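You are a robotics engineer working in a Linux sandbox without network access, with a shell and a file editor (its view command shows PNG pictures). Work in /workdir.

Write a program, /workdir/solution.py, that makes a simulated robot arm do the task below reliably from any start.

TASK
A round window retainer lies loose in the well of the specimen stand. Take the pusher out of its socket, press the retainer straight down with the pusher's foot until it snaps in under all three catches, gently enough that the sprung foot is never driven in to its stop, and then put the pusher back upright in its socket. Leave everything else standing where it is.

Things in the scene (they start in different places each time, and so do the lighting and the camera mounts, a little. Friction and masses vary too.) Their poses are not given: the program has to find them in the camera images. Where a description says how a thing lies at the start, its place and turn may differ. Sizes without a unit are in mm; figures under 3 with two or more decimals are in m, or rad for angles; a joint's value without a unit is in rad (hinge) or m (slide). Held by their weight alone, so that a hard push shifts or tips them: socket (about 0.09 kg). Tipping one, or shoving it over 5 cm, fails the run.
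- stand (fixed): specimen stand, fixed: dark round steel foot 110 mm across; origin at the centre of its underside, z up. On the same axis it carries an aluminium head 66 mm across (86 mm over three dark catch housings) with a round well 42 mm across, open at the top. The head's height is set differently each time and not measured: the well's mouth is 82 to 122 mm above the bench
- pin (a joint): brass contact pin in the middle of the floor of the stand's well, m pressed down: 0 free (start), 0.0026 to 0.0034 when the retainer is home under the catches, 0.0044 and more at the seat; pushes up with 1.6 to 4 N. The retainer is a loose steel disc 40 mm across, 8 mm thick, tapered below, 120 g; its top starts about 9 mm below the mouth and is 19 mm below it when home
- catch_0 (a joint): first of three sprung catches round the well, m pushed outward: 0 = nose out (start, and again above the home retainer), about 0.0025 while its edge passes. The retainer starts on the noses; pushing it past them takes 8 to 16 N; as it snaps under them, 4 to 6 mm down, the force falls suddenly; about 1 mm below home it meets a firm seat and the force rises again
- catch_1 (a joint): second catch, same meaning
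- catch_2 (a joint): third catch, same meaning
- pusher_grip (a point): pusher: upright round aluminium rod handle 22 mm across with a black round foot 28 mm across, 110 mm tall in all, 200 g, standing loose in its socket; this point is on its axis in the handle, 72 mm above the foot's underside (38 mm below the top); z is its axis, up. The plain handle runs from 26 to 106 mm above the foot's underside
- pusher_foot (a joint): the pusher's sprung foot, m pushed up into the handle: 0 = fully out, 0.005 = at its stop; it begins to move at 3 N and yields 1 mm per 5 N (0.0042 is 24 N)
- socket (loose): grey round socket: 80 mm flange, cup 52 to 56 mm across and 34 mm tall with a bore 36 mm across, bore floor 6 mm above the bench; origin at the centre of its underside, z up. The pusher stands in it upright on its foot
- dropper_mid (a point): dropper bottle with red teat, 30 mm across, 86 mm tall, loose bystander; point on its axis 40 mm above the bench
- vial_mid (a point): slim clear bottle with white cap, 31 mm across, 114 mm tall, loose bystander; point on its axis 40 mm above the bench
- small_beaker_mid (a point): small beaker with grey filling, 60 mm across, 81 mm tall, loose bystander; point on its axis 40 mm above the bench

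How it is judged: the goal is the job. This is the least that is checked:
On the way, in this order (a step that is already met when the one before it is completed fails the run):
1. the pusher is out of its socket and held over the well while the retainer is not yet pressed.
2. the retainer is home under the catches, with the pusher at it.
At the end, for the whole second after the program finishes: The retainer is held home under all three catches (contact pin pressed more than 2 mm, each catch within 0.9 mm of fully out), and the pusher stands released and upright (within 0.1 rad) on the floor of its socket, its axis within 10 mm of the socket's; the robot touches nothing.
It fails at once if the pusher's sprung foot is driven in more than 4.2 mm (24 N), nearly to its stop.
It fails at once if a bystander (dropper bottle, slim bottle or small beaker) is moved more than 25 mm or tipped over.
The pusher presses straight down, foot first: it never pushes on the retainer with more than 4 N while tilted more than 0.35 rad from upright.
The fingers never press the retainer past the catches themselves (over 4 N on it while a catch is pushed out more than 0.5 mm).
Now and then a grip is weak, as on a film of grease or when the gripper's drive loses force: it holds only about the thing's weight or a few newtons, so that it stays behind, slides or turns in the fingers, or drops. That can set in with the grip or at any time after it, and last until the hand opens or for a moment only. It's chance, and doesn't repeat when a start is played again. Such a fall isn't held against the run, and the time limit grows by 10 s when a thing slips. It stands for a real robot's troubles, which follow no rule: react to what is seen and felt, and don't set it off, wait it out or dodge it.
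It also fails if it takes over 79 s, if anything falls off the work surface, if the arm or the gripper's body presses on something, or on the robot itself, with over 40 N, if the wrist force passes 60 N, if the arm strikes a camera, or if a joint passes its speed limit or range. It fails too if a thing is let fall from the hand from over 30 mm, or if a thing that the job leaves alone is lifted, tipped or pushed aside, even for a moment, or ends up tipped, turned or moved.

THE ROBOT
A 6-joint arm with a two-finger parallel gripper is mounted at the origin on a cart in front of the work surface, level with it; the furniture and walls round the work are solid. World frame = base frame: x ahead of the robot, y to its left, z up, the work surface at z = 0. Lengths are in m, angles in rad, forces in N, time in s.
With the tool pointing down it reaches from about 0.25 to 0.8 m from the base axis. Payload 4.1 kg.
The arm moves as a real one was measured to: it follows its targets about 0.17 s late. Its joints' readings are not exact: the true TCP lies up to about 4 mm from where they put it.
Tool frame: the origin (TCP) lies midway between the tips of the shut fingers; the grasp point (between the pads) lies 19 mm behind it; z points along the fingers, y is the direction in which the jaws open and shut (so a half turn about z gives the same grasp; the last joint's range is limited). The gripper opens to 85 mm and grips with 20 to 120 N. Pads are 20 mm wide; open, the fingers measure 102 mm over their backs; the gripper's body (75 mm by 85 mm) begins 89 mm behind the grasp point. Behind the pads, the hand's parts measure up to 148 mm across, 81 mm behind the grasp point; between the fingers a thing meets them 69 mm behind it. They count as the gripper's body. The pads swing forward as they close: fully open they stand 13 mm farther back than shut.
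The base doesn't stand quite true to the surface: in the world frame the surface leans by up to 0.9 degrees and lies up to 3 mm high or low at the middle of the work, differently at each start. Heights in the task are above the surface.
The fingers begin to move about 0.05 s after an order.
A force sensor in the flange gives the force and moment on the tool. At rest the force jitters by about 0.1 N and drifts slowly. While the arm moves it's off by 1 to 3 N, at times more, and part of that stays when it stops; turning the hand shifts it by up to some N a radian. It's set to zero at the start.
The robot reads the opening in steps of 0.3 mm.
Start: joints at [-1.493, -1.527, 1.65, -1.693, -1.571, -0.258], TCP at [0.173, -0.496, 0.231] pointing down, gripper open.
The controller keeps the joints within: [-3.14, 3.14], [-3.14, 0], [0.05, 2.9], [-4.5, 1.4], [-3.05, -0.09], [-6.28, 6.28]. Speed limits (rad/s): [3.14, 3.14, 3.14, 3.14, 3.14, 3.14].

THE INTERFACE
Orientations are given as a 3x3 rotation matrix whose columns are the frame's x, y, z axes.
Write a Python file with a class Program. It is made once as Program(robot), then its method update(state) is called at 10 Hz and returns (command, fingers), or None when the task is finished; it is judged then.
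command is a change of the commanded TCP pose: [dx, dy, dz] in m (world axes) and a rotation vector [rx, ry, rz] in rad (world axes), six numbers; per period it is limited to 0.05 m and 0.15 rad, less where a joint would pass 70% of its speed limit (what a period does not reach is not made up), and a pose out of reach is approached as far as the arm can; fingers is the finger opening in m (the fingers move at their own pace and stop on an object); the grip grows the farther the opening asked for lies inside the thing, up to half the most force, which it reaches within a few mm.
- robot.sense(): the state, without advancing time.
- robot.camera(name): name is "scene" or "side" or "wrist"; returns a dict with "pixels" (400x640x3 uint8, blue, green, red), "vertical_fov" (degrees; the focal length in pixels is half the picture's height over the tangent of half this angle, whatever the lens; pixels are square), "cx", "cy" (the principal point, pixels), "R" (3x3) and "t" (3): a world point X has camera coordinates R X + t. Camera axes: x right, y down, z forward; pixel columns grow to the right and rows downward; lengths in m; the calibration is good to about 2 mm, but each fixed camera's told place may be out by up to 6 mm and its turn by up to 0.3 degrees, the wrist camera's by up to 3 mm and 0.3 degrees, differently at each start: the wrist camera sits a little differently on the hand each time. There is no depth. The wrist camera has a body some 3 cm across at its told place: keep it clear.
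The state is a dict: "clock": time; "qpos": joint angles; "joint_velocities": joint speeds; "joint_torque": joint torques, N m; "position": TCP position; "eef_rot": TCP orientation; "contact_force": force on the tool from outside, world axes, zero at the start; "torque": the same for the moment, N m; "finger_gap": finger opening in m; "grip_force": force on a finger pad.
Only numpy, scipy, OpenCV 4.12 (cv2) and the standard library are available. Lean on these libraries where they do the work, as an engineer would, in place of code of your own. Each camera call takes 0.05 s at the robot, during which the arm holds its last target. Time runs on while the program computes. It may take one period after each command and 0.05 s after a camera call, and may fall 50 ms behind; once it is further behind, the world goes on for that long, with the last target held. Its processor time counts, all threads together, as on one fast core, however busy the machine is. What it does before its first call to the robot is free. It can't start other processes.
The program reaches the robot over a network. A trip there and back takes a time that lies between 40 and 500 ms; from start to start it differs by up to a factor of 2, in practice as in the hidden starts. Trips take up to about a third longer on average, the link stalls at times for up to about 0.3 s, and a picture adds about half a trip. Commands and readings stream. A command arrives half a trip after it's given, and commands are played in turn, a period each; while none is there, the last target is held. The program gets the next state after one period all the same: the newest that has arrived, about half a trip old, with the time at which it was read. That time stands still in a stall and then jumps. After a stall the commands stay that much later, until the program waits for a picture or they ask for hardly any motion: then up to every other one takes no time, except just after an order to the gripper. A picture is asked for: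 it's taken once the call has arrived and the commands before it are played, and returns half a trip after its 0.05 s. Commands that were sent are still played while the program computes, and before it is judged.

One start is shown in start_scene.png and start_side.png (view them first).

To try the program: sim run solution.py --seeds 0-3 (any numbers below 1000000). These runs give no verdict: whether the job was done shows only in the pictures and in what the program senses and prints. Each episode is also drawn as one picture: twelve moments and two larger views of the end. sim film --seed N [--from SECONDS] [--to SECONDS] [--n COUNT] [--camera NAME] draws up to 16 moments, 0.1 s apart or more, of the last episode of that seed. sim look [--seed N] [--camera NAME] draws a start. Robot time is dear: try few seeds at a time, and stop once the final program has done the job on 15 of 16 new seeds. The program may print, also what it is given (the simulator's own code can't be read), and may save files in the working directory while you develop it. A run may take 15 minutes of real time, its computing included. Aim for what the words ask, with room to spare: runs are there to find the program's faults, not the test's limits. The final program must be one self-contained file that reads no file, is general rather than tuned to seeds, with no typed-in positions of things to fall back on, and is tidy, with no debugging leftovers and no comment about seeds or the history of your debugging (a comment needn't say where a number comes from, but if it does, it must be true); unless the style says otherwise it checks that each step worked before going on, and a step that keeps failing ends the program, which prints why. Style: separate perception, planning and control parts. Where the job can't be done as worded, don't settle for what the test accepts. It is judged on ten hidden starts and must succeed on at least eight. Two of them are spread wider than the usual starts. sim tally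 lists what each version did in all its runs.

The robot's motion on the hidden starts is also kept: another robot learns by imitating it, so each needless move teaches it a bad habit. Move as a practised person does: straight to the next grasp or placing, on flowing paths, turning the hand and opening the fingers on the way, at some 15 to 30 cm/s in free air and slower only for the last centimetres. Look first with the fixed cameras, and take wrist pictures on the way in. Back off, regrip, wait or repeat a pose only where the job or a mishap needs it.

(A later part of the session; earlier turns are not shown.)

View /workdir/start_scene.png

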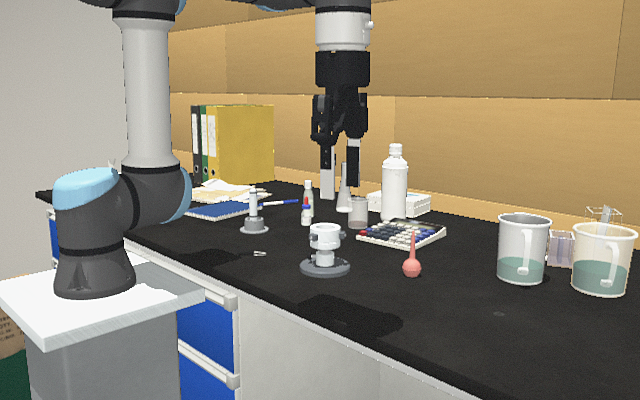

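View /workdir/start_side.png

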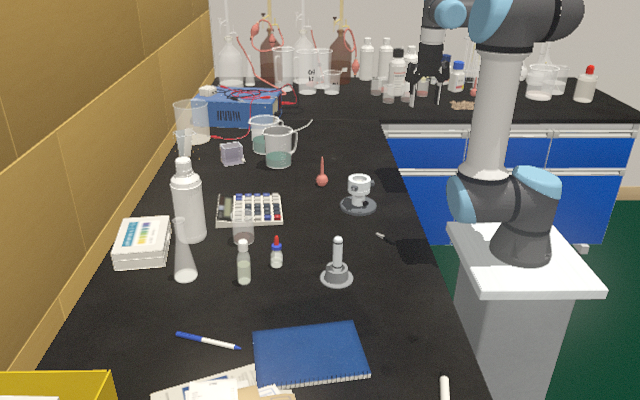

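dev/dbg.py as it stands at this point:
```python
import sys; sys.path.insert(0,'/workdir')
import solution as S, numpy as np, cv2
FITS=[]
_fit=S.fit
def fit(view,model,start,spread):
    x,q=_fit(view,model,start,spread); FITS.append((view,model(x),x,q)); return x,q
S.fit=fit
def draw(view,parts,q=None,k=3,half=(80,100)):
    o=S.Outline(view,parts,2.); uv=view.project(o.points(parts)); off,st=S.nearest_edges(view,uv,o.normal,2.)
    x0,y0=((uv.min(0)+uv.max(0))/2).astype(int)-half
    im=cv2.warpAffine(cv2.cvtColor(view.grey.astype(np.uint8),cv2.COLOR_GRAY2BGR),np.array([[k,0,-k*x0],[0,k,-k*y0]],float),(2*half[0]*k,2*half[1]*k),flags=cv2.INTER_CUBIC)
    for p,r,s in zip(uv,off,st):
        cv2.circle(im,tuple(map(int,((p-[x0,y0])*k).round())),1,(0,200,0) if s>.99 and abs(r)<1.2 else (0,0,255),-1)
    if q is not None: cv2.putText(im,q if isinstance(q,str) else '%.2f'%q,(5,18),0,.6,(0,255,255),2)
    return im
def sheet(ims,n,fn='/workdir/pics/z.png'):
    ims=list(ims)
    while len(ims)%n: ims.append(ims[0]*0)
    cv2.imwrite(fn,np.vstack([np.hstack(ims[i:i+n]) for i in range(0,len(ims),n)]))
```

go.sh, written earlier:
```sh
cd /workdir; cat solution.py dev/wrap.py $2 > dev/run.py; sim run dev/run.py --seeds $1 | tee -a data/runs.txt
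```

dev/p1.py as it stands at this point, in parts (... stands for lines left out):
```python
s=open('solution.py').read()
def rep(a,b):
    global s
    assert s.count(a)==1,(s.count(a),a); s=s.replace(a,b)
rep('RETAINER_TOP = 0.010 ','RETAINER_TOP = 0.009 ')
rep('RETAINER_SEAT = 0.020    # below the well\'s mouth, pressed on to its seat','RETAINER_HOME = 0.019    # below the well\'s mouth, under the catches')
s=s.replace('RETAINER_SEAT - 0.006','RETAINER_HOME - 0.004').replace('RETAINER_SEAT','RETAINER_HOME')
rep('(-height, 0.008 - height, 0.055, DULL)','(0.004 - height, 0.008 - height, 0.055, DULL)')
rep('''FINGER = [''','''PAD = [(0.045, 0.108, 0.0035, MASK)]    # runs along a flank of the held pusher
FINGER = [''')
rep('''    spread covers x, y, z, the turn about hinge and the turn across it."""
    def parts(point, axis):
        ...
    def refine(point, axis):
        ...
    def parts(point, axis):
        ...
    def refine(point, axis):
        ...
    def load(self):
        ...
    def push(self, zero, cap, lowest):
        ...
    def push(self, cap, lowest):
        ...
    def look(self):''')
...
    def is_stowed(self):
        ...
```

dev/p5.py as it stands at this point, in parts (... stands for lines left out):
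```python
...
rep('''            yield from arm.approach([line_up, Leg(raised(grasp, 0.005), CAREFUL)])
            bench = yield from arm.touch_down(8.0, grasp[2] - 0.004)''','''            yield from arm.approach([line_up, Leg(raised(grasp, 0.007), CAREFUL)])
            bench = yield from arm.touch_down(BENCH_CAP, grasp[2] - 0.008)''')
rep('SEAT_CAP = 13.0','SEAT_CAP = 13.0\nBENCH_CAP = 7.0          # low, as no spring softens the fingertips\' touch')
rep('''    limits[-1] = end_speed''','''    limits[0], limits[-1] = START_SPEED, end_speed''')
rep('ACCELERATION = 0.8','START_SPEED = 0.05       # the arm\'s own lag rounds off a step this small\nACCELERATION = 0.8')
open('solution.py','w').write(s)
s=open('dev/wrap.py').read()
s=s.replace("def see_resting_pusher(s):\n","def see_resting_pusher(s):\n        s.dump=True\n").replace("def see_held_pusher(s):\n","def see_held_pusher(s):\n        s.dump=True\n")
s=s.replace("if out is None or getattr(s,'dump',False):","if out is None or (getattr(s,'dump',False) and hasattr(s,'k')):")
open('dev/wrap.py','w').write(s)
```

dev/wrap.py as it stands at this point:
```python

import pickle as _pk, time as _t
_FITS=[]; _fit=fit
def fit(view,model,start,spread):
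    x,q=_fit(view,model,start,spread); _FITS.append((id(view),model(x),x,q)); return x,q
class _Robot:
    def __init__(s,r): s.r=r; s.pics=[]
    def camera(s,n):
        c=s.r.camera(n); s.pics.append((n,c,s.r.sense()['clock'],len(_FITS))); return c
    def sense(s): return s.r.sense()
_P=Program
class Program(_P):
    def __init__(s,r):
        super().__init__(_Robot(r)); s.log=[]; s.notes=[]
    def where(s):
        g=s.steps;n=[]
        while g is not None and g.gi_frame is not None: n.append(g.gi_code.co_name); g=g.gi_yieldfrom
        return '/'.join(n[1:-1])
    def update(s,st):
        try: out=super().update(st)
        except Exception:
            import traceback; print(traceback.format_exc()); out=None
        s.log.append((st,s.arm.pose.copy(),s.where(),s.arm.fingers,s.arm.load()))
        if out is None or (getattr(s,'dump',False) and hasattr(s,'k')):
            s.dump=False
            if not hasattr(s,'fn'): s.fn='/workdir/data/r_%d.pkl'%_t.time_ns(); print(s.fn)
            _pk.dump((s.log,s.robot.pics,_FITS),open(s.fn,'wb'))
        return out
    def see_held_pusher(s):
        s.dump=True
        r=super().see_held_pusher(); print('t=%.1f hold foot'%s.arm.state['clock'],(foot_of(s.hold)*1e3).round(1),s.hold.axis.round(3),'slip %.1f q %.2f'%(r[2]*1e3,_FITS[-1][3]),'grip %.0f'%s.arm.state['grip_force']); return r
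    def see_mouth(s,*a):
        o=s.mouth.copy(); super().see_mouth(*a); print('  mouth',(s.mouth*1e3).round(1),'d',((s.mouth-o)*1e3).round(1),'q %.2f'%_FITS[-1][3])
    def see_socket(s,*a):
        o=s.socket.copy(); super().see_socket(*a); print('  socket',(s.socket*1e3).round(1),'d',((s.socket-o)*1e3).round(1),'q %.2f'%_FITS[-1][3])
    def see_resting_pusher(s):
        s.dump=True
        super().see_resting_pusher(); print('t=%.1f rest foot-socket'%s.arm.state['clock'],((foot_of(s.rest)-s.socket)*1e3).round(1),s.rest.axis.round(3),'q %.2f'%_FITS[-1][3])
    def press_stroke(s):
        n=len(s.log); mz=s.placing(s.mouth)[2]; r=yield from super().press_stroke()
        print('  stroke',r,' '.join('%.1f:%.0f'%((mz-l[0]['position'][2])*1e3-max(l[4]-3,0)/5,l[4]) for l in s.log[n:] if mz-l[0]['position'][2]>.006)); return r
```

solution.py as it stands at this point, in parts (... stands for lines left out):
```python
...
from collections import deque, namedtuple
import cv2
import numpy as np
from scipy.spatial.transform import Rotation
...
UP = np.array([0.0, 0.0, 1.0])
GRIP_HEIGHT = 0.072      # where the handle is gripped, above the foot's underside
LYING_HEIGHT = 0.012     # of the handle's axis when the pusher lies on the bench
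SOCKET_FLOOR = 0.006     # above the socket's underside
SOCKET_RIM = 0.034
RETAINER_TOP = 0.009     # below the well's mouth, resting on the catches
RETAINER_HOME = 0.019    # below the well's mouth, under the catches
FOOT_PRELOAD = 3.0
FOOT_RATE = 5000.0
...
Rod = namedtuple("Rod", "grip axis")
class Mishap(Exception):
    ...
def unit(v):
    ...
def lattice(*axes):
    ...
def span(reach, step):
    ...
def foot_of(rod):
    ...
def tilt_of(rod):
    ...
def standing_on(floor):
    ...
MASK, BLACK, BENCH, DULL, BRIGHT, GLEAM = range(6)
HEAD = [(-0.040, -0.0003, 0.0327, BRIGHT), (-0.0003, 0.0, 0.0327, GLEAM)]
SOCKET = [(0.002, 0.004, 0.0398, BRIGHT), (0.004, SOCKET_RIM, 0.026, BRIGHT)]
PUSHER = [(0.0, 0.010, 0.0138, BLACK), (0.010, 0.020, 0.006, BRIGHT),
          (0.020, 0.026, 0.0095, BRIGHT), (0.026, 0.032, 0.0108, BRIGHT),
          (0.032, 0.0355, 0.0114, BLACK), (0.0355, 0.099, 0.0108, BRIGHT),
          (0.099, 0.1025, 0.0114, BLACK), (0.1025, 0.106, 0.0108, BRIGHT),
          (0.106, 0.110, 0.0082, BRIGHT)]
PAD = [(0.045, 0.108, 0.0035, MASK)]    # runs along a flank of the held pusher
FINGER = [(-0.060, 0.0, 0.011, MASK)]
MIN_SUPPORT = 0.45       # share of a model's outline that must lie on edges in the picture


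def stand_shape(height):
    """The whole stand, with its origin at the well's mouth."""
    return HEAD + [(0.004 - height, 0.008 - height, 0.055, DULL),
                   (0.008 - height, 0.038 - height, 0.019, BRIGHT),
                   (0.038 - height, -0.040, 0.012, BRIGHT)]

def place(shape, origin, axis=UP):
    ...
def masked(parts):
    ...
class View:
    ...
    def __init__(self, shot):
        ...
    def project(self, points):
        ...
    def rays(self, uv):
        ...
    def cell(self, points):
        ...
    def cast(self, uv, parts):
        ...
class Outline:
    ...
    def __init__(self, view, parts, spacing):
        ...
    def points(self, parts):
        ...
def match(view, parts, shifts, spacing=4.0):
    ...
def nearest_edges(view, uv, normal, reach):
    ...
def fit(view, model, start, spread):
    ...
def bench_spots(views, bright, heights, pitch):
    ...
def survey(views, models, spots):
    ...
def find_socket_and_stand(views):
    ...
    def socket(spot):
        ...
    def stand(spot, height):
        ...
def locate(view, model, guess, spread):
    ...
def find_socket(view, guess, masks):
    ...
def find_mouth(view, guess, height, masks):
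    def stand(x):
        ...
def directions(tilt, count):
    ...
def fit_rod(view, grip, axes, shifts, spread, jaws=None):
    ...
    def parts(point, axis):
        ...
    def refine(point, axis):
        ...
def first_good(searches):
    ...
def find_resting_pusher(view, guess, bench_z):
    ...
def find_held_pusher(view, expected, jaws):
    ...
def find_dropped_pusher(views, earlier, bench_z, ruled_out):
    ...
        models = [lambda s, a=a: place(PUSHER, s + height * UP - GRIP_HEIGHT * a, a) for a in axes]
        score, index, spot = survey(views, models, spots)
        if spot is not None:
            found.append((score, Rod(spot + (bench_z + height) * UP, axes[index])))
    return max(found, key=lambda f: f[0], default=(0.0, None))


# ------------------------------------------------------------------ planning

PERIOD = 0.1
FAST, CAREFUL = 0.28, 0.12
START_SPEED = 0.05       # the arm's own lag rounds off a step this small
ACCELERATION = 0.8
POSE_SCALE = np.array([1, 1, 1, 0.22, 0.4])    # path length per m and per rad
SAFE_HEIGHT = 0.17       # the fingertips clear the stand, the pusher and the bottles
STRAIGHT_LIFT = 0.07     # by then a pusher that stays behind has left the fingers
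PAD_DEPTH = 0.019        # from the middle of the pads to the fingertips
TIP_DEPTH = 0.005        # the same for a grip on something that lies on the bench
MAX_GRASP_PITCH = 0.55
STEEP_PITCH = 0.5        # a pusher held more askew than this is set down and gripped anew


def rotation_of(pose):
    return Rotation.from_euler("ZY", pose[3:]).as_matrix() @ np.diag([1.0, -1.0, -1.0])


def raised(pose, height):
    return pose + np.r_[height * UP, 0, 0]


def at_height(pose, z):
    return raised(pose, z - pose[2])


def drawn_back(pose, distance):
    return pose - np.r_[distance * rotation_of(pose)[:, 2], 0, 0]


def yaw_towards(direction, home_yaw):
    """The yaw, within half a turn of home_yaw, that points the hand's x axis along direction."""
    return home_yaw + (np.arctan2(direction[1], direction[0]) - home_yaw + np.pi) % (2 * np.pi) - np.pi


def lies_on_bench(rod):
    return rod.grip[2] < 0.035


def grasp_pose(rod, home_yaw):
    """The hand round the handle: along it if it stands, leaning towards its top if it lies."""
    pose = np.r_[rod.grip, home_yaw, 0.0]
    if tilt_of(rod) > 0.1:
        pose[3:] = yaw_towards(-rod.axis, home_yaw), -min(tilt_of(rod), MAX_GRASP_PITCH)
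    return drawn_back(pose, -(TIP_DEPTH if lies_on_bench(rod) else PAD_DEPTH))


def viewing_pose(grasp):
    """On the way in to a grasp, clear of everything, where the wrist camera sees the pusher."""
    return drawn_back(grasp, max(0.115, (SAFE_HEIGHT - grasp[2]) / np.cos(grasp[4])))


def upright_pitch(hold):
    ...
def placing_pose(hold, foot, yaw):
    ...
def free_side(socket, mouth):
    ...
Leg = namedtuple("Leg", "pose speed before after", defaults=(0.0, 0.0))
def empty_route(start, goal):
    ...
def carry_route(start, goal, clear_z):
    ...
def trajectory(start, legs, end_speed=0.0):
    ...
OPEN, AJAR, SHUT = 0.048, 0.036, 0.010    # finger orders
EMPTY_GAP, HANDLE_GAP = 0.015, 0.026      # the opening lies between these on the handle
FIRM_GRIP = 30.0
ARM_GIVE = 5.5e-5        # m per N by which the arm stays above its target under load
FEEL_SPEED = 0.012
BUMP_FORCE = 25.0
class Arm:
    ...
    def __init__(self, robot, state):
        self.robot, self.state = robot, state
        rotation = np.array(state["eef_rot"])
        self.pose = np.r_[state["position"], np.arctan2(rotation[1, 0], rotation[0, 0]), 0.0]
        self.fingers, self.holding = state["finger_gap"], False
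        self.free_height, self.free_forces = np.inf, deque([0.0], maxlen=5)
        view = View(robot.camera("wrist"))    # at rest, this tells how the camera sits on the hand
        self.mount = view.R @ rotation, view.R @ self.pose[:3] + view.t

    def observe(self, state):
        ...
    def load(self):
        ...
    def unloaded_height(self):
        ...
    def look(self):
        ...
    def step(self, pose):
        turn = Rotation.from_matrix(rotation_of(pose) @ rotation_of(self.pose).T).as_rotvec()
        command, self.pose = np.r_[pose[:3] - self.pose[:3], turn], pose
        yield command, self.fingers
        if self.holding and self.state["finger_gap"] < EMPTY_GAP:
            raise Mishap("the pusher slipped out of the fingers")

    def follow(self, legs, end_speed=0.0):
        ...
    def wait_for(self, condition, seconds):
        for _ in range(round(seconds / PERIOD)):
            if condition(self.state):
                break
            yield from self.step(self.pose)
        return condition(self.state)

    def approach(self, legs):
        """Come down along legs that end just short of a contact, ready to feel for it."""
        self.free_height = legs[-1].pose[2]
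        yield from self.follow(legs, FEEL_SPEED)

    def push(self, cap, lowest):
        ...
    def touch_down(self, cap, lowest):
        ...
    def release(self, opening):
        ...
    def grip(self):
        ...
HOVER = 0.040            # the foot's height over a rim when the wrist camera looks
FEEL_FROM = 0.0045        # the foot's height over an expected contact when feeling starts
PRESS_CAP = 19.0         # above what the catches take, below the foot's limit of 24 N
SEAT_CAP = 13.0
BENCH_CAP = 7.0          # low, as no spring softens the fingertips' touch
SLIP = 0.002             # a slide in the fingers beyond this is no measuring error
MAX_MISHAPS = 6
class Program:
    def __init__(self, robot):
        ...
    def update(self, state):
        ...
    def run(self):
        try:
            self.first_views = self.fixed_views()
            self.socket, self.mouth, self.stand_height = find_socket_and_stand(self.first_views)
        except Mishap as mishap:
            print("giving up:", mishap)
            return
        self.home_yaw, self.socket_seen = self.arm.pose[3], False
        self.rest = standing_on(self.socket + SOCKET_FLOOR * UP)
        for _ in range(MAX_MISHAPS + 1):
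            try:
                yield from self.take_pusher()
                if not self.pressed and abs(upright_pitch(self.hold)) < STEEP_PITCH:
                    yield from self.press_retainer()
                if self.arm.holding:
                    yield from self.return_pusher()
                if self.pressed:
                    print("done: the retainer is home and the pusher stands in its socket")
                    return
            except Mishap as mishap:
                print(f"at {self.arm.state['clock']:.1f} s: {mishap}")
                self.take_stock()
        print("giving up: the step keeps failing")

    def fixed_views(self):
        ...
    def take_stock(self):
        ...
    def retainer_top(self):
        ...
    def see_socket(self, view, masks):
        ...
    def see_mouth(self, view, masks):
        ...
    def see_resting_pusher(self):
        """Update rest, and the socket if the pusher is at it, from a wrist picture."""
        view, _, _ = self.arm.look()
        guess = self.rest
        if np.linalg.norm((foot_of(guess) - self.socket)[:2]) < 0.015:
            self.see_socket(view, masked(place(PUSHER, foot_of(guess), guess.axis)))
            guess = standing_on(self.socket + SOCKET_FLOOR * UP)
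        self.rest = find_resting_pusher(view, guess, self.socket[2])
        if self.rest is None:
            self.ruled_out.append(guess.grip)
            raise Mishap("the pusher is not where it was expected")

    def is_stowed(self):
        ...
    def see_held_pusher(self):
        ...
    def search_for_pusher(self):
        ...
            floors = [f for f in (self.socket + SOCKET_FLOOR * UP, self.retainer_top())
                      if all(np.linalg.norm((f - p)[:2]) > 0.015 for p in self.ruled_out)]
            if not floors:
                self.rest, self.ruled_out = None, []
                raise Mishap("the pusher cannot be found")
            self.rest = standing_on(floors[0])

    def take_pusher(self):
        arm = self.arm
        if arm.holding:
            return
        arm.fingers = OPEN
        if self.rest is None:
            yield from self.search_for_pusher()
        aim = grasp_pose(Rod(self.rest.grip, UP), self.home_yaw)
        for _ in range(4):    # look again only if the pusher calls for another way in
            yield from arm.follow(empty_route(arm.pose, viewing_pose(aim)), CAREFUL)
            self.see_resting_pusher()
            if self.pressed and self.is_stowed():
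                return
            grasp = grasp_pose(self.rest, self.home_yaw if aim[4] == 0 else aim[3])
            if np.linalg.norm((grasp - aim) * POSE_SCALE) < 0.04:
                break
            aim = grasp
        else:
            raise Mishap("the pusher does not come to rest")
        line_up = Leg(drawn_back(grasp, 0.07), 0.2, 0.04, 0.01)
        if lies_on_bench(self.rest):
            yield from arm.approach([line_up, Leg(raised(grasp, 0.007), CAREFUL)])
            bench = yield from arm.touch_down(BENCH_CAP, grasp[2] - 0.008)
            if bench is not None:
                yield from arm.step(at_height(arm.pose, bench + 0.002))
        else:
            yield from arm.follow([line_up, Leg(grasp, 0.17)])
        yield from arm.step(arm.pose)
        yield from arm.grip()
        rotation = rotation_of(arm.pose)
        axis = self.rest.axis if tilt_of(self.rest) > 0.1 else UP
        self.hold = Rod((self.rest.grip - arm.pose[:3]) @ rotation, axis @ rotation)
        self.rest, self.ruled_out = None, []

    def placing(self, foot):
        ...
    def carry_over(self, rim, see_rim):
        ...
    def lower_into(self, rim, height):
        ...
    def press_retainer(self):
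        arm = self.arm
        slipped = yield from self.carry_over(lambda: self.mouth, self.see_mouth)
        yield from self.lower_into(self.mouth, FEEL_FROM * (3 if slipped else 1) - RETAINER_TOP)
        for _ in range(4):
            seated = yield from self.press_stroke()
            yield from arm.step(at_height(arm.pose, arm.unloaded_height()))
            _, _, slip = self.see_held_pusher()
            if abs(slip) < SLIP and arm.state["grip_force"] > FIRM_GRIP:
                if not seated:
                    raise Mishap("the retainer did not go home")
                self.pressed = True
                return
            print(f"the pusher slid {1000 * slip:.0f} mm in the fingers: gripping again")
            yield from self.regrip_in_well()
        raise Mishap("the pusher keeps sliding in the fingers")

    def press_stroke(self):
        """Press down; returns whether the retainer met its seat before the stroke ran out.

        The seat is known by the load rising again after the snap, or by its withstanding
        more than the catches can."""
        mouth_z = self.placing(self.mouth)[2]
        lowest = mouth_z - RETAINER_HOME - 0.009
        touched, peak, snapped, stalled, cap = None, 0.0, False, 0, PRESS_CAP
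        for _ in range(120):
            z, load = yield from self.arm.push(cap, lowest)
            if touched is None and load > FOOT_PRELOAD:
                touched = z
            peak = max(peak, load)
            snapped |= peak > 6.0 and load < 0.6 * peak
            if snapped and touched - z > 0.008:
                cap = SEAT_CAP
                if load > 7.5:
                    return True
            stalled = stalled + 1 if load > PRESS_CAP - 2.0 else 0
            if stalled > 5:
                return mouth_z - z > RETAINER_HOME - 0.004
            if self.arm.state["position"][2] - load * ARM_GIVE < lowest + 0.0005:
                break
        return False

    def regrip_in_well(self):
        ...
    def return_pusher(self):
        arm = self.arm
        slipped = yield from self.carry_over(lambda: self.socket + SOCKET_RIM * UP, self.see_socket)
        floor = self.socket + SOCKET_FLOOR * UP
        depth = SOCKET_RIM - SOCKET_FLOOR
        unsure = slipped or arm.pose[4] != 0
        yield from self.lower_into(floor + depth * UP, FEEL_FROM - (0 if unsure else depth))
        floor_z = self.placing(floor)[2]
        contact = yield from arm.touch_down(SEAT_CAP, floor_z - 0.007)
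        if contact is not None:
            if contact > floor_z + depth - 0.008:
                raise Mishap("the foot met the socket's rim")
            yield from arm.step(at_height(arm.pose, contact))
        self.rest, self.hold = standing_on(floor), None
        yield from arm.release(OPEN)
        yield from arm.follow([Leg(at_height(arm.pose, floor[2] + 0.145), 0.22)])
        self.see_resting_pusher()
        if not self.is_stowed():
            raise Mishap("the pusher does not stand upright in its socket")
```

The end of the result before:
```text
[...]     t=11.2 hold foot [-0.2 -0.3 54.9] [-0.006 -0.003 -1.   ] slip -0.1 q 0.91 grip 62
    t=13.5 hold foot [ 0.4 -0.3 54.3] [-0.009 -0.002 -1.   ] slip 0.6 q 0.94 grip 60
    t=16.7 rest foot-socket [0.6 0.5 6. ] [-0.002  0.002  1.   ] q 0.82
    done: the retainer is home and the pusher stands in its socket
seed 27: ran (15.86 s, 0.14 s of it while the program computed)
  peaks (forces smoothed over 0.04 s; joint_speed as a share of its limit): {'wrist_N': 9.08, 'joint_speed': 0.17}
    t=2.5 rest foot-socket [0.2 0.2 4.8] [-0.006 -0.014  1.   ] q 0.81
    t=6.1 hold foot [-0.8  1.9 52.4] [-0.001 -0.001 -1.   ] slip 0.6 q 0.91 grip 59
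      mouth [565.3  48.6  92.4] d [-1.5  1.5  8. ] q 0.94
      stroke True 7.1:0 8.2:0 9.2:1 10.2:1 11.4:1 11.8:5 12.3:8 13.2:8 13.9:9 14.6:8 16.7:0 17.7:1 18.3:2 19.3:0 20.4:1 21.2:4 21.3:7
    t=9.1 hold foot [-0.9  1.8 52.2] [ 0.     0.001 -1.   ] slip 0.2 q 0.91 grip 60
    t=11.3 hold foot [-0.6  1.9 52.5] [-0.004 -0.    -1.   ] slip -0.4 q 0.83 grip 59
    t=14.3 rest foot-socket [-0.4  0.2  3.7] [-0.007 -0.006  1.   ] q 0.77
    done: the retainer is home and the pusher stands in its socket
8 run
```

```bash
cd /workdir; cat > dev/p6.py <<'E'
exec(open('dev/p1.py').read().split("rep('RETAINER_TOP")[0])
rep('''# ------------------------------------------------------------------ planning
''','''def occupied(points, fixed_views, wrist_view):
    """Which points may lie in a thing: those behind which no camera sees the dark bench."""
    verdict = np.ones(len(points), bool)
    for view in fixed_views:
        verdict &= cv2.dilate(view.grey, np.ones((5, 5)))[view.cell(points)] > 85
    rows, columns = wrist_view.cell(points)
    bench = np.median(wrist_view.grey[:HAND_ROW])
    return verdict & ((wrist_view.grey[rows, columns] > 1.5 * bench + 20) | (rows > HAND_ROW))


# ------------------------------------------------------------------ planning
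''')
rep('''must lie on edges in the picture
''','''must lie on edges in the picture
HAND_ROW = 290           # below this row the hand fills much of the wrist picture
''')
a=s.index('def grasp_pose'); b=s.index('def viewing_pose')
s=s[:a]+'''def grasp_pose(rod, near_yaw, pitch=GRASP_PITCHES[0], shift=0.0):
    """The hand round the handle: along it if it stands, leaning towards its top if it lies."""
    pose = np.r_[rod.grip + shift * rod.axis, near_yaw, 0.0]
    if tilt_of(rod) > 0.1:
        pose[3:] = yaw_towards(-rod.axis, near_yaw), -min(tilt_of(rod), pitch)
    return drawn_back(pose, -(TIP_DEPTH if lies_on_bench(rod) else PAD_DEPTH))


def clearest_grasp(rod, near_yaw, is_occupied):
    """The pitch and shift along a lying pusher that leave the hand most room, or None."""
    def obstruction(choice):
        pose = grasp_pose(rod, near_yaw, *choice)
        points = pose[:3] + HAND_POINTS @ rotation_of(pose).T
        return np.sum(is_occupied(points[(points[:, 2] > 0.015) & (points[:, 2] < 0.13)]))

    choices = [(pitch, shift) for pitch in GRASP_PITCHES for shift in GRASP_SHIFTS]
    counts = np.array([obstruction(choice) for choice in choices])
    if counts.min() > MAX_OBSTRUCTION:
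        return None
    return choices[np.argmax(counts <= counts.min() + 2)]


'''+s[b:]
rep('''MAX_GRASP_PITCH = 0.55
''','''GRASP_PITCHES = (0.55, 0.35)           # ways to take a lying pusher, the preferred first
GRASP_SHIFTS = (0.0, -0.020, 0.015)
''')
rep('''set down and gripped anew
''','''set down and gripped anew

# Points that fill the open fingers, their linkage and the gripper's body, in the hand's frame.
HAND_POINTS = np.vstack([
    lattice(span(0.012, 0.006), [-0.034, -0.026, 0.026, 0.034], np.arange(0, -0.065, -0.006)),
    lattice(span(0.018, 0.009), span(0.063, 0.009), np.arange(-0.07, -0.11, -0.009)),
    lattice(span(0.04, 0.01), span(0.05, 0.01), np.arange(-0.11, -0.17, -0.01))])
MAX_OBSTRUCTION = 25     # of these points
''')
rep('''def yaw_towards(direction, home_yaw):
    """The yaw, within half a turn of home_yaw, that points the hand's x axis along direction."""
    return home_yaw + (np.arctan2(direction[1], direction[0]) - home_yaw + np.pi) % (2 * np.pi) - np.pi
''','''def yaw_towards(direction, near_yaw):
    """The yaw, within half a turn of near_yaw, that points the hand's x axis along direction."""
    turn = np.arctan2(direction[1], direction[0]) - near_yaw
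    return near_yaw + (turn + np.pi) % (2 * np.pi) - np.pi
''')
rep('''        self.fingers, self.holding = state["finger_gap"], False
''','''        self.rotation, self.fingers, self.holding = rotation, state["finger_gap"], False
''')
rep('''        turn = Rotation.from_matrix(rotation_of(pose) @ rotation_of(self.pose).T).as_rotvec()
        command, self.pose = np.r_[pose[:3] - self.pose[:3], turn], pose
''','''        rotation = rotation_of(pose)
        turn = Rotation.from_matrix(rotation @ self.rotation.T).as_rotvec()
        command = np.r_[pose[:3] - self.pose[:3], turn]
        self.pose, self.rotation = pose, rotation
''')
rep('''    def approach(self, legs):''','''    def settle(self):
        """Let the arm come to rest and, if it fell short of its target, go on from there."""
        def arrived(state):
            return np.linalg.norm(state["position"] - self.pose[:3]) < 0.002

        if not (yield from self.wait_for(arrived, 1.5)):
            self.rotation = np.array(self.state["eef_rot"])
            ahead = self.rotation[:, 0]
            self.pose = np.r_[self.state["position"], yaw_towards(ahead, self.pose[3]),
                              -np.arcsin(ahead[2])]

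    def approach(self, legs):''')
a=s.index('    def take_pusher'); b=s.index('        line_up = Leg')
s=s[:a]+'''    def line_up_grasp(self):
        """Come in over the pusher and measure it; returns the pose in which to grip it.

        One picture does, unless it shows that the pusher calls for another way in."""
        arm, yaw, choice = self.arm, self.home_yaw, ()
        aim = grasp_pose(Rod(self.rest.grip, UP), yaw)
        for _ in range(4):
            yield from arm.follow(empty_route(arm.pose, viewing_pose(aim)), CAREFUL)
            view = self.see_resting_pusher()
            if lies_on_bench(self.rest) and not choice:
                choice = clearest_grasp(self.rest, yaw,
                                        lambda points: occupied(points, self.first_views, view))
                if choice is None:
                    raise Mishap("the hand has no room to take the fallen pusher")
            grasp = grasp_pose(self.rest, yaw, *choice)
            if np.linalg.norm((grasp - aim) * POSE_SCALE) < 0.045:
                return grasp
            aim, yaw = grasp, grasp[3]
        raise Mishap("the pusher does not come to rest")

    def take_pusher(self):
        arm = self.arm
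        arm.fingers = OPEN
        if self.rest is None:
            yield from self.search_for_pusher()
        grasp = yield from self.line_up_grasp()
        if self.pressed and self.is_stowed():
            return
'''+s[b:]
rep('''        if lies_on_bench(self.rest):
            yield from arm.approach''','''        if lies_on_bench(self.rest):
            yield from arm.settle()
            yield from arm.approach''')
rep('''                yield from self.take_pusher()
''','''                if not self.arm.holding:
                    yield from self.take_pusher()
''')
rep('''            raise Mishap("the pusher is not where it was expected")
''','''            raise Mishap("the pusher is not where it was expected")
        return view
''')
rep('''from a wrist picture."""
        view, _, _''','''from a wrist picture; returns that."""
        view, _, _''')
rep('''        unsure = slipped or arm.pose[4] != 0
''','''        unsure = slipped or arm.pose[4] != 0
        if unsure:
            yield from arm.settle()
''')
rep('RETAINER_HOME - 0.009','RETAINER_HOME - 0.012')
rep('for _ in range(120):','for _ in range(180):')
open('solution.py','w').write(s)
s=open('dev/wrap.py').read()
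s=s.replace("super().see_resting_pusher(); print(","v=super().see_resting_pusher(); print(").replace("s.rest.axis.round(3),'q %.2f'%_FITS[-1][3])","s.rest.axis.round(3),'q %.2f'%_FITS[-1][3]); return v")
open('dev/wrap.py','w').write(s)
E
python3 dev/p6.py; cat > dev/t9.py <<'E'
from dbg import *
import pickle
np.set_printoptions(precision=3,suppress=True,linewidth=200)
ims=[]
for fn,g in (('1799217876309566120',[.618,.028,0]),('1799217917454332447',[.49,-.1,0]),('1799217917464206229',[.426,-.14,0])):
    log,pics,fits=pickle.load(open(f'data/r_{fn}.pkl','rb')); F=[S.View(pics[i][1]) for i in (1,2)]
    v=S.View(pics[6][1]); rod=S.find_resting_pusher(v,S.Rod(np.array(g),np.array([1.,0,0])),0); print(rod,[round(f[3],2) for f in FITS[-4:]])
    c=[]
    def occ(p):
        o=S.occupied(p,F,v); c.append(int(o.sum())); 
        if len(c)==1:
            im=pics[6][1]['pixels'].copy()
            for q,k in zip(v.project(p),o): cv2.circle(im,tuple(map(int,q)),1,(0,0,255) if k else (0,200,0),-1)
            ims.append(im)
        return o
    print(S.clearest_grasp(rod,-1.2,occ),c)
    best=max(FITS[-4:],key=lambda f:f[3]); ims.append(draw(v,best[1],best[3],4,(80,50)))
    v=S.View(pics[7][1]); r2=S.find_resting_pusher(v,rod,0); best=max(FITS[-4:],key=lambda f:f[3]); ims.append(draw(v,best[1],best[3],2,(160,100)));print([round(f[3],2) for f in FITS[-4:]])
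sheet(ims,3)
E
python3 dev/t9.py
```

View /workdir/pics/z.png

```text
Rod(grip=array([0.627, 0.029, 0.012]), axis=array([ 0.995, -0.094, -0.033])) [np.float64(0.63), np.float64(0.63), np.float64(0.46), np.float64(0.63)]
None [165, 163, 130, 187, 122, 144]
[np.float64(0.75), np.float64(0.74), np.float64(0.52), np.float64(0.74)]
Rod(grip=array([ 0.49 , -0.099,  0.012]), axis=array([ 0.473,  0.88 , -0.032])) [np.float64(0.71), np.float64(0.71), np.float64(0.54), np.float64(0.72)]
(0.55, 0.015) [11, 22, 5, 23, 23, 13]
[np.float64(0.74), np.float64(0.74), np.float64(0.52), np.float64(0.52)]
Rod(grip=array([ 0.428, -0.137,  0.012]), axis=array([-0.508,  0.861, -0.034])) [np.float64(0.67), np.float64(0.67), np.float64(0.49), np.float64(0.68)]
(0.55, 0.0) [0, 0, 0, 0, 0, 0]
[np.float64(0.72), np.float64(0.72), np.float64(0.72), np.float64(0.54)]
```

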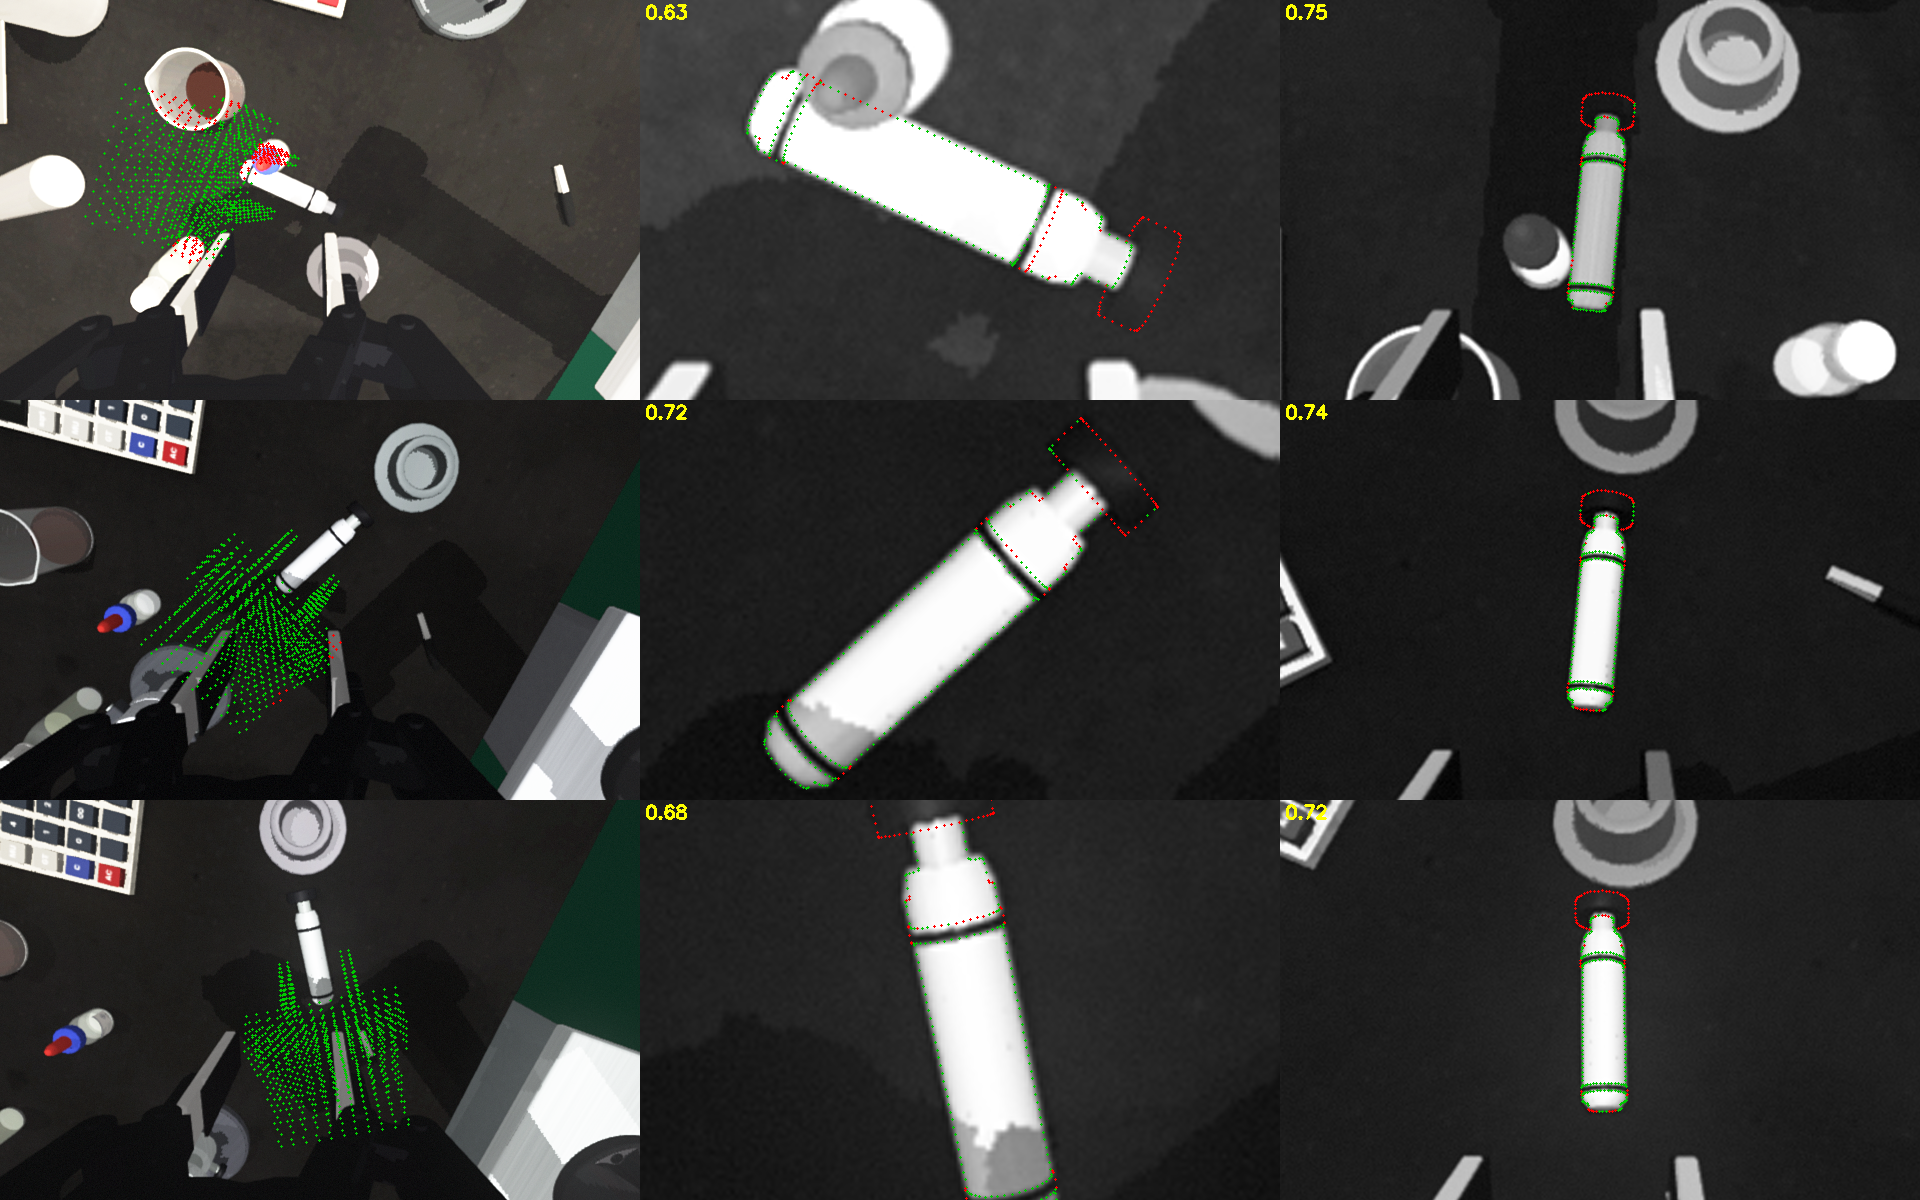

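```bash
cd /workdir; sed -i 's/MAX_OBSTRUCTION = 25 /MAX_OBSTRUCTION = 40 /' solution.py
cat > dev/f_weak.py <<'E'

_Q=Program
class Program(_Q):
    weak=0
    def update(s,st):
        if s.weak==0 and s.arm is not None and 'press_stroke' in s.where() and s.arm.load()>3: s.weak=1
        if s.weak==1:
            st=dict(st); print('%.1f/%.1f'%(st['grip_force'],s.arm.load()),end=' '); st['grip_force']=60.
        out=super().update(st)
        if out and s.weak==1:
            if out[1]==SHUT: out=(out[0],0.0217)
            else: s.weak=2
        return out
E
(echo "WHEN=True;DIST=0.10;clearest_grasp=lambda *a:(0.35,-0.02)"; cat dev/f_drop.py) > dev/f3.py
(bash dev/go.sh 2; bash dev/go.sh 14 dev/f_weak.py;  bash dev/go.sh 12-13 dev/f3.py ) | grep -v -E "pkl|printed"
```

```text
seed 2: ran (16.49 s, 0.08 s of it while the program computed)
  peaks (forces smoothed over 0.04 s; joint_speed as a share of its limit): {'wrist_N': 8.49, 'joint_speed': 0.23}
      socket [502.5 113.4   1. ] d [-7.5 -6.6  1. ] q 0.96
    t=3.6 rest foot-socket [1.5 0.1 6. ] [-0.002 -0.016  1.   ] q 0.69
    t=6.8 hold foot [-0.8  0.3 55. ] [ 0.002  0.001 -1.   ] slip -2.0 q 0.81 grip 60
      mouth [ 448.7 -125.4   85.3] d [-1.8 -6.8  1.8] q 0.97
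      stroke True 7.0:1 8.1:0 9.0:0 10.0:0 10.7:5 11.2:7 11.7:9 12.4:9 13.0:10 13.5:10 14.1:10 16.5:-0 17.4:-0 17.9:0 18.7:0 19.7:2 20.2:6
    t=9.9 hold foot [-1.1  0.6 54.6] [ 0.007 -0.001 -1.   ] slip 0.4 q 0.93 grip 60
    t=11.8 hold foot [-0.6  0.5 53.9] [ 0.005  0.001 -1.   ] slip 0.7 q 0.89 grip 60
      socket [502.3 113.2   1.5] d [-0.2 -0.2  0.6] q 1.00
      socket [502.2 112.7   4. ] d [-0.1 -0.5  2.5] q 0.99
    t=14.9 rest foot-socket [-0.  -0.4  6.4] [-0.005 -0.014  1.   ] q 0.79
    done: the retainer is home and the pusher stands in its socket
seed 2 drawn, picture: /workdir/pics/film_39_2.png
1 run
seed 14: ran (16.56 s, 0.07 s of it while the program computed)
  peaks (forces smoothed over 0.04 s; joint_speed as a share of its limit): {'wrist_N': 8.81, 'joint_speed': 0.21}
      socket [ 441.5 -133.1   -2.4] d [-4.5 -9.1 -2.4] q 0.96
    t=2.8 rest foot-socket [-1.2  0.9  5.9] [-0.01   0.005  1.   ] q 0.81
    t=6.4 hold foot [ 0.4  0.4 52.6] [-0.015  0.004 -1.   ] slip 0.4 q 0.96 grip 60
      mouth [579.2 108.3  83.5] d [-2.2  1.4  3.9] q 0.87
    60.6/6.6 60.6/8.2 60.6/10.0 4.9/10.3 4.8/9.6 4.8/10.7 4.8/10.8 4.7/10.8 4.1/8.7 4.1/0.5 4.1/0.8 4.2/1.4 4.2/1.1 4.6/3.0 4.8/7.4   stroke True 6.6:-0 7.8:0 8.6:0 9.4:0 10.3:3 10.4:7 11.0:8 11.5:10 12.1:10 12.7:10 12.9:11 13.3:11 13.9:11 14.9:9 17.2:1 17.7:1 18.3:1 19.1:1 20.1:3 20.1:7
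    4.9/9.8 t=9.8 hold foot [ 0.2  0.8 52.1] [-0.012  0.001 -1.   ] slip 0.5 q 0.97 grip 60
    4.3/10.9 4.2/3.1 4.1/2.5 4.1/-0.4 4.1/-1.7 4.1/-0.4 4.1/-0.8 4.1/0.0 4.1/0.8 4.1/0.8 4.1/1.5 4.1/1.6 4.1/0.5 4.1/0.7 4.1/-0.6 4.1/0.5 4.1/1.1 4.1/0.2 t=11.9 hold foot [ 0.5  0.7 52.4] [-0.016  0.001 -1.   ] slip -0.3 q 0.86 grip 60
      socket [ 441.3 -133.    -2.3] d [-0.1  0.1  0.1] q 1.00
    4.1/0.9 4.1/-0.2 4.1/0.5 4.1/1.0 4.1/0.2 4.1/0.9 4.1/0.1 4.1/-0.6 4.1/-0.1 4.1/-1.2 4.1/-0.1 4.1/-0.0 4.1/0.1 4.1/0.1 4.1/0.3 4.5/0.4 4.7/5.3   socket [ 441.4 -132.8   -2.2] d [0.  0.2 0.1] q 1.00
    t=14.9 rest foot-socket [-0.2 -0.1  6.2] [-0.009  0.007  1.   ] q 0.81
    done: the retainer is home and the pusher stands in its socket
seed 14 drawn, picture: /workdir/pics/film_40_14.png
1 run
seed 12: ran (20.57 s, 0.4 s of it while the program computed)
  peaks (forces smoothed over 0.04 s; joint_speed as a share of its limit): {'wrist_N': 8.58, 'joint_speed': 0.19}
      socket [ 4.234e+02 -2.149e+02 -3.000e-01] d [-2.6  1.1 -0.3] q 0.99
    t=2.4 rest foot-socket [1.1 1.7 5.6] [-0.011  0.011  1.   ] q 0.83
    t=6.0 hold foot [ 0.9 -0.5 51.4] [-0.016  0.003 -1.   ] slip 1.6 q 0.94 grip 60
      mouth [574.1  83.9 105.9] d [2.8 2.8 7.6] q 0.94
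      stroke True 6.9:1 8.0:1 9.0:1 10.0:1 11.1:2 11.3:6 11.9:8 12.5:9 13.2:9 13.7:9 14.1:10 14.9:9 17.4:0 18.1:0 18.7:0 19.5:1 20.5:2 20.7:7
    t=9.2 hold foot [ 0.8 -0.4 50.9] [-0.013  0.002 -1.   ] slip 0.5 q 0.90 grip 60
    at 11.1 s: the pusher slipped out of the fingers
    t=11.1 search -> Rod(grip=array([ 0.526     , -0.016     ,  0.07174972]), axis=array([0., 0., 1.]))
    t=12.5 rest foot-socket [107.3 203.9   0.3] [-0.002  0.006  1.   ] q 0.63
    t=16.0 hold foot [-0.1 -0.1 52.4] [-0.017 -0.001 -1.   ] slip 0.7 q 0.84 grip 60
      socket [ 4.232e+02 -2.150e+02  1.000e-01] d [-0.2 -0.1  0.4] q 1.00
      socket [ 4.232e+02 -2.149e+02  3.000e-01] d [0.  0.1 0.2] q 1.00
    t=18.9 rest foot-socket [ 0.  -0.   6.3] [-0.011  0.008  1.   ] q 0.83
    done: the retainer is home and the pusher stands in its socket
seed 13: ran (27.07 s, 1.57 s of it while the program computed)
  peaks (forces smoothed over 0.04 s; joint_speed as a share of its limit): {'wrist_N': 9.61, 'joint_speed': 0.18}
      socket [ 481.4 -250.8   -1.1] d [-0.6 -2.8 -1.1] q 1.00
    t=2.7 rest foot-socket [-1.  -0.2  6.3] [ 0.008 -0.001  1.   ] q 0.81
    t=6.6 hold foot [-0.8  1.5 52.6] [-0.003  0.    -1.   ] slip 0.4 q 0.94 grip 60
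      mouth [484.9 102.7 116.5] d [ 3.5 13.5  6.8] q 0.85
      stroke True 6.2:0 7.5:0 8.4:0 8.9:-0 9.7:0 10.7:1 11.1:5 11.5:7 12.0:9 12.7:9 13.2:10 13.6:10 14.1:10 14.8:9 17.1:-1 17.8:-0 18.3:-0 18.9:1 19.8:2 20.5:5
    t=10.1 hold foot [-1.   1.6 52.3] [ 0.001 -0.    -1.   ] slip 0.4 q 0.93 grip 61
    at 12.2 s: the pusher slipped out of the fingers
    t=12.2 search -> Rod(grip=array([ 0.48140176, -0.25084226,  0.076923  ]), axis=array([0., 0., 1.]))
      socket [ 481.2 -251.    -1.1] d [-0.2 -0.2  0. ] q 1.00
    at 13.4 s: the pusher is not where it was expected
    t=13.4 search -> Rod(grip=array([0.48488265, 0.10270585, 0.16954421]), axis=array([0., 0., 1.]))
    at 16.3 s: the pusher is not where it was expected
    at 16.3 s: the pusher cannot be found
    t=16.3 search -> Rod(grip=array([ 0.48118007, -0.2510488 ,  0.07694295]), axis=array([0., 0., 1.]))
      socket [ 481.2 -250.9   -1.3] d [-0.   0.2 -0.2] q 1.00
    t=20.1 rest foot-socket [  1.9 -15.3   6.9] [ 0.002 -0.019  1.   ] q 0.35
    at 22.6 s: the fingers did not close on the handle
    at 23.6 s: the pusher is not where it was expected
    t=23.6 search -> Rod(grip=array([ 0.48115553, -0.25089225,  0.07672531]), axis=array([0., 0., 1.]))
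      socket [ 481.4 -250.6   -0.6] d [0.2 0.3 0.7] q 1.00
    at 25.2 s: the pusher is not where it was expected
    giving up: the step keeps failing
seed 12 drawn, picture: /workdir/pics/film_42_12.png
seed 13 drawn, picture: /workdir/pics/film_42_13.png
2 run
```

View /workdir/pics/film_42_13.png

```bash
cd /workdir; cat > dev/t10.py <<'E'
from dbg import *
import pickle,glob
for fn in sorted(glob.glob('data/r_*'))[-2:]:
    log,pics,fits=pickle.load(open(fn,'rb'))
    if len(pics)<15: continue
    print(fn)
    for i,(n,c,t,k) in enumerate(pics): print(i,n,round(t,1),[round(float(f[3]),2) for f in fits[k:pics[i+1][3] if i+1<len(pics) else None]])
    sheet([pics[i][1]['pixels'] for i in (6,7,8,9,10,11)],3)
E
python3 dev/t10.py
```

View /workdir/pics/z.png

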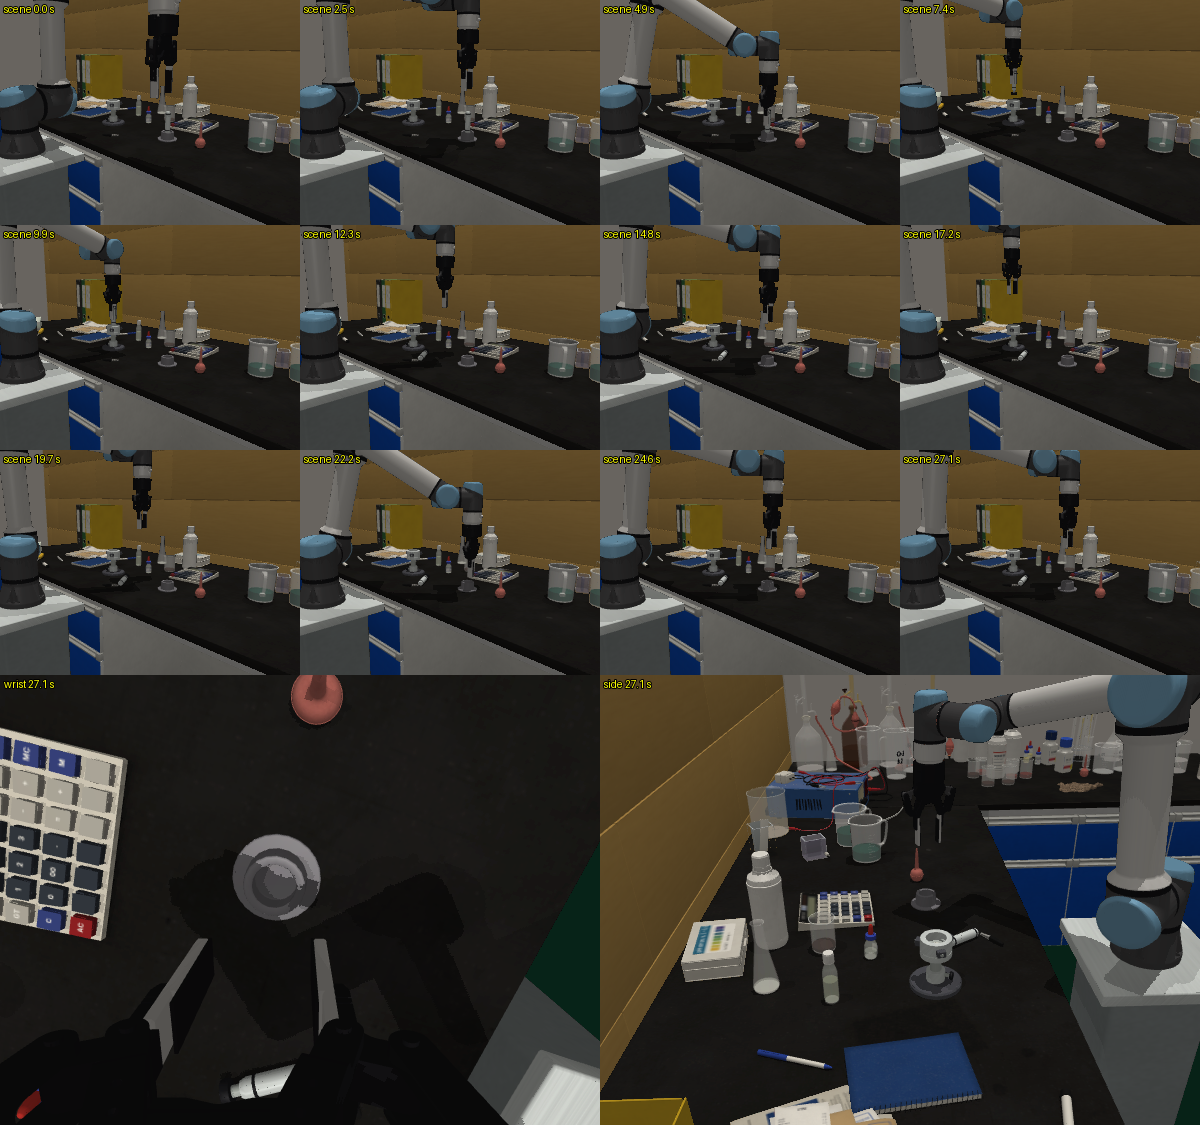

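```text
data/r_1799218406466088331.pkl
0 wrist 0.2 []
1 side 0.6 []
2 scene 0.9 [1.0, 0.84]
3 wrist 3.0 [1.0, 0.81]
4 wrist 7.0 [0.94, 0.85]
5 wrist 10.5 [0.93]
6 side 12.5 []
7 scene 12.8 []
8 wrist 13.8 [1.0, 0.38, 0.28, 0.36, 0.32, 0.36]
9 side 14.2 []
10 scene 14.6 []
11 wrist 16.6 [0.24, 0.28, 0.28, 0.28, 0.28]
12 side 17.1 []
13 scene 17.4 []
14 side 17.9 []
15 scene 18.3 []
16 wrist 20.4 [1.0, 0.5, 0.35, 0.31, 0.34, 0.35]
17 wrist 24.1 [0.27, 0.36, 0.29, 0.26, 0.28]
18 side 24.6 []
19 scene 24.9 []
20 wrist 25.5 [1.0, 0.21, 0.28, 0.3, 0.31, 0.21]
```

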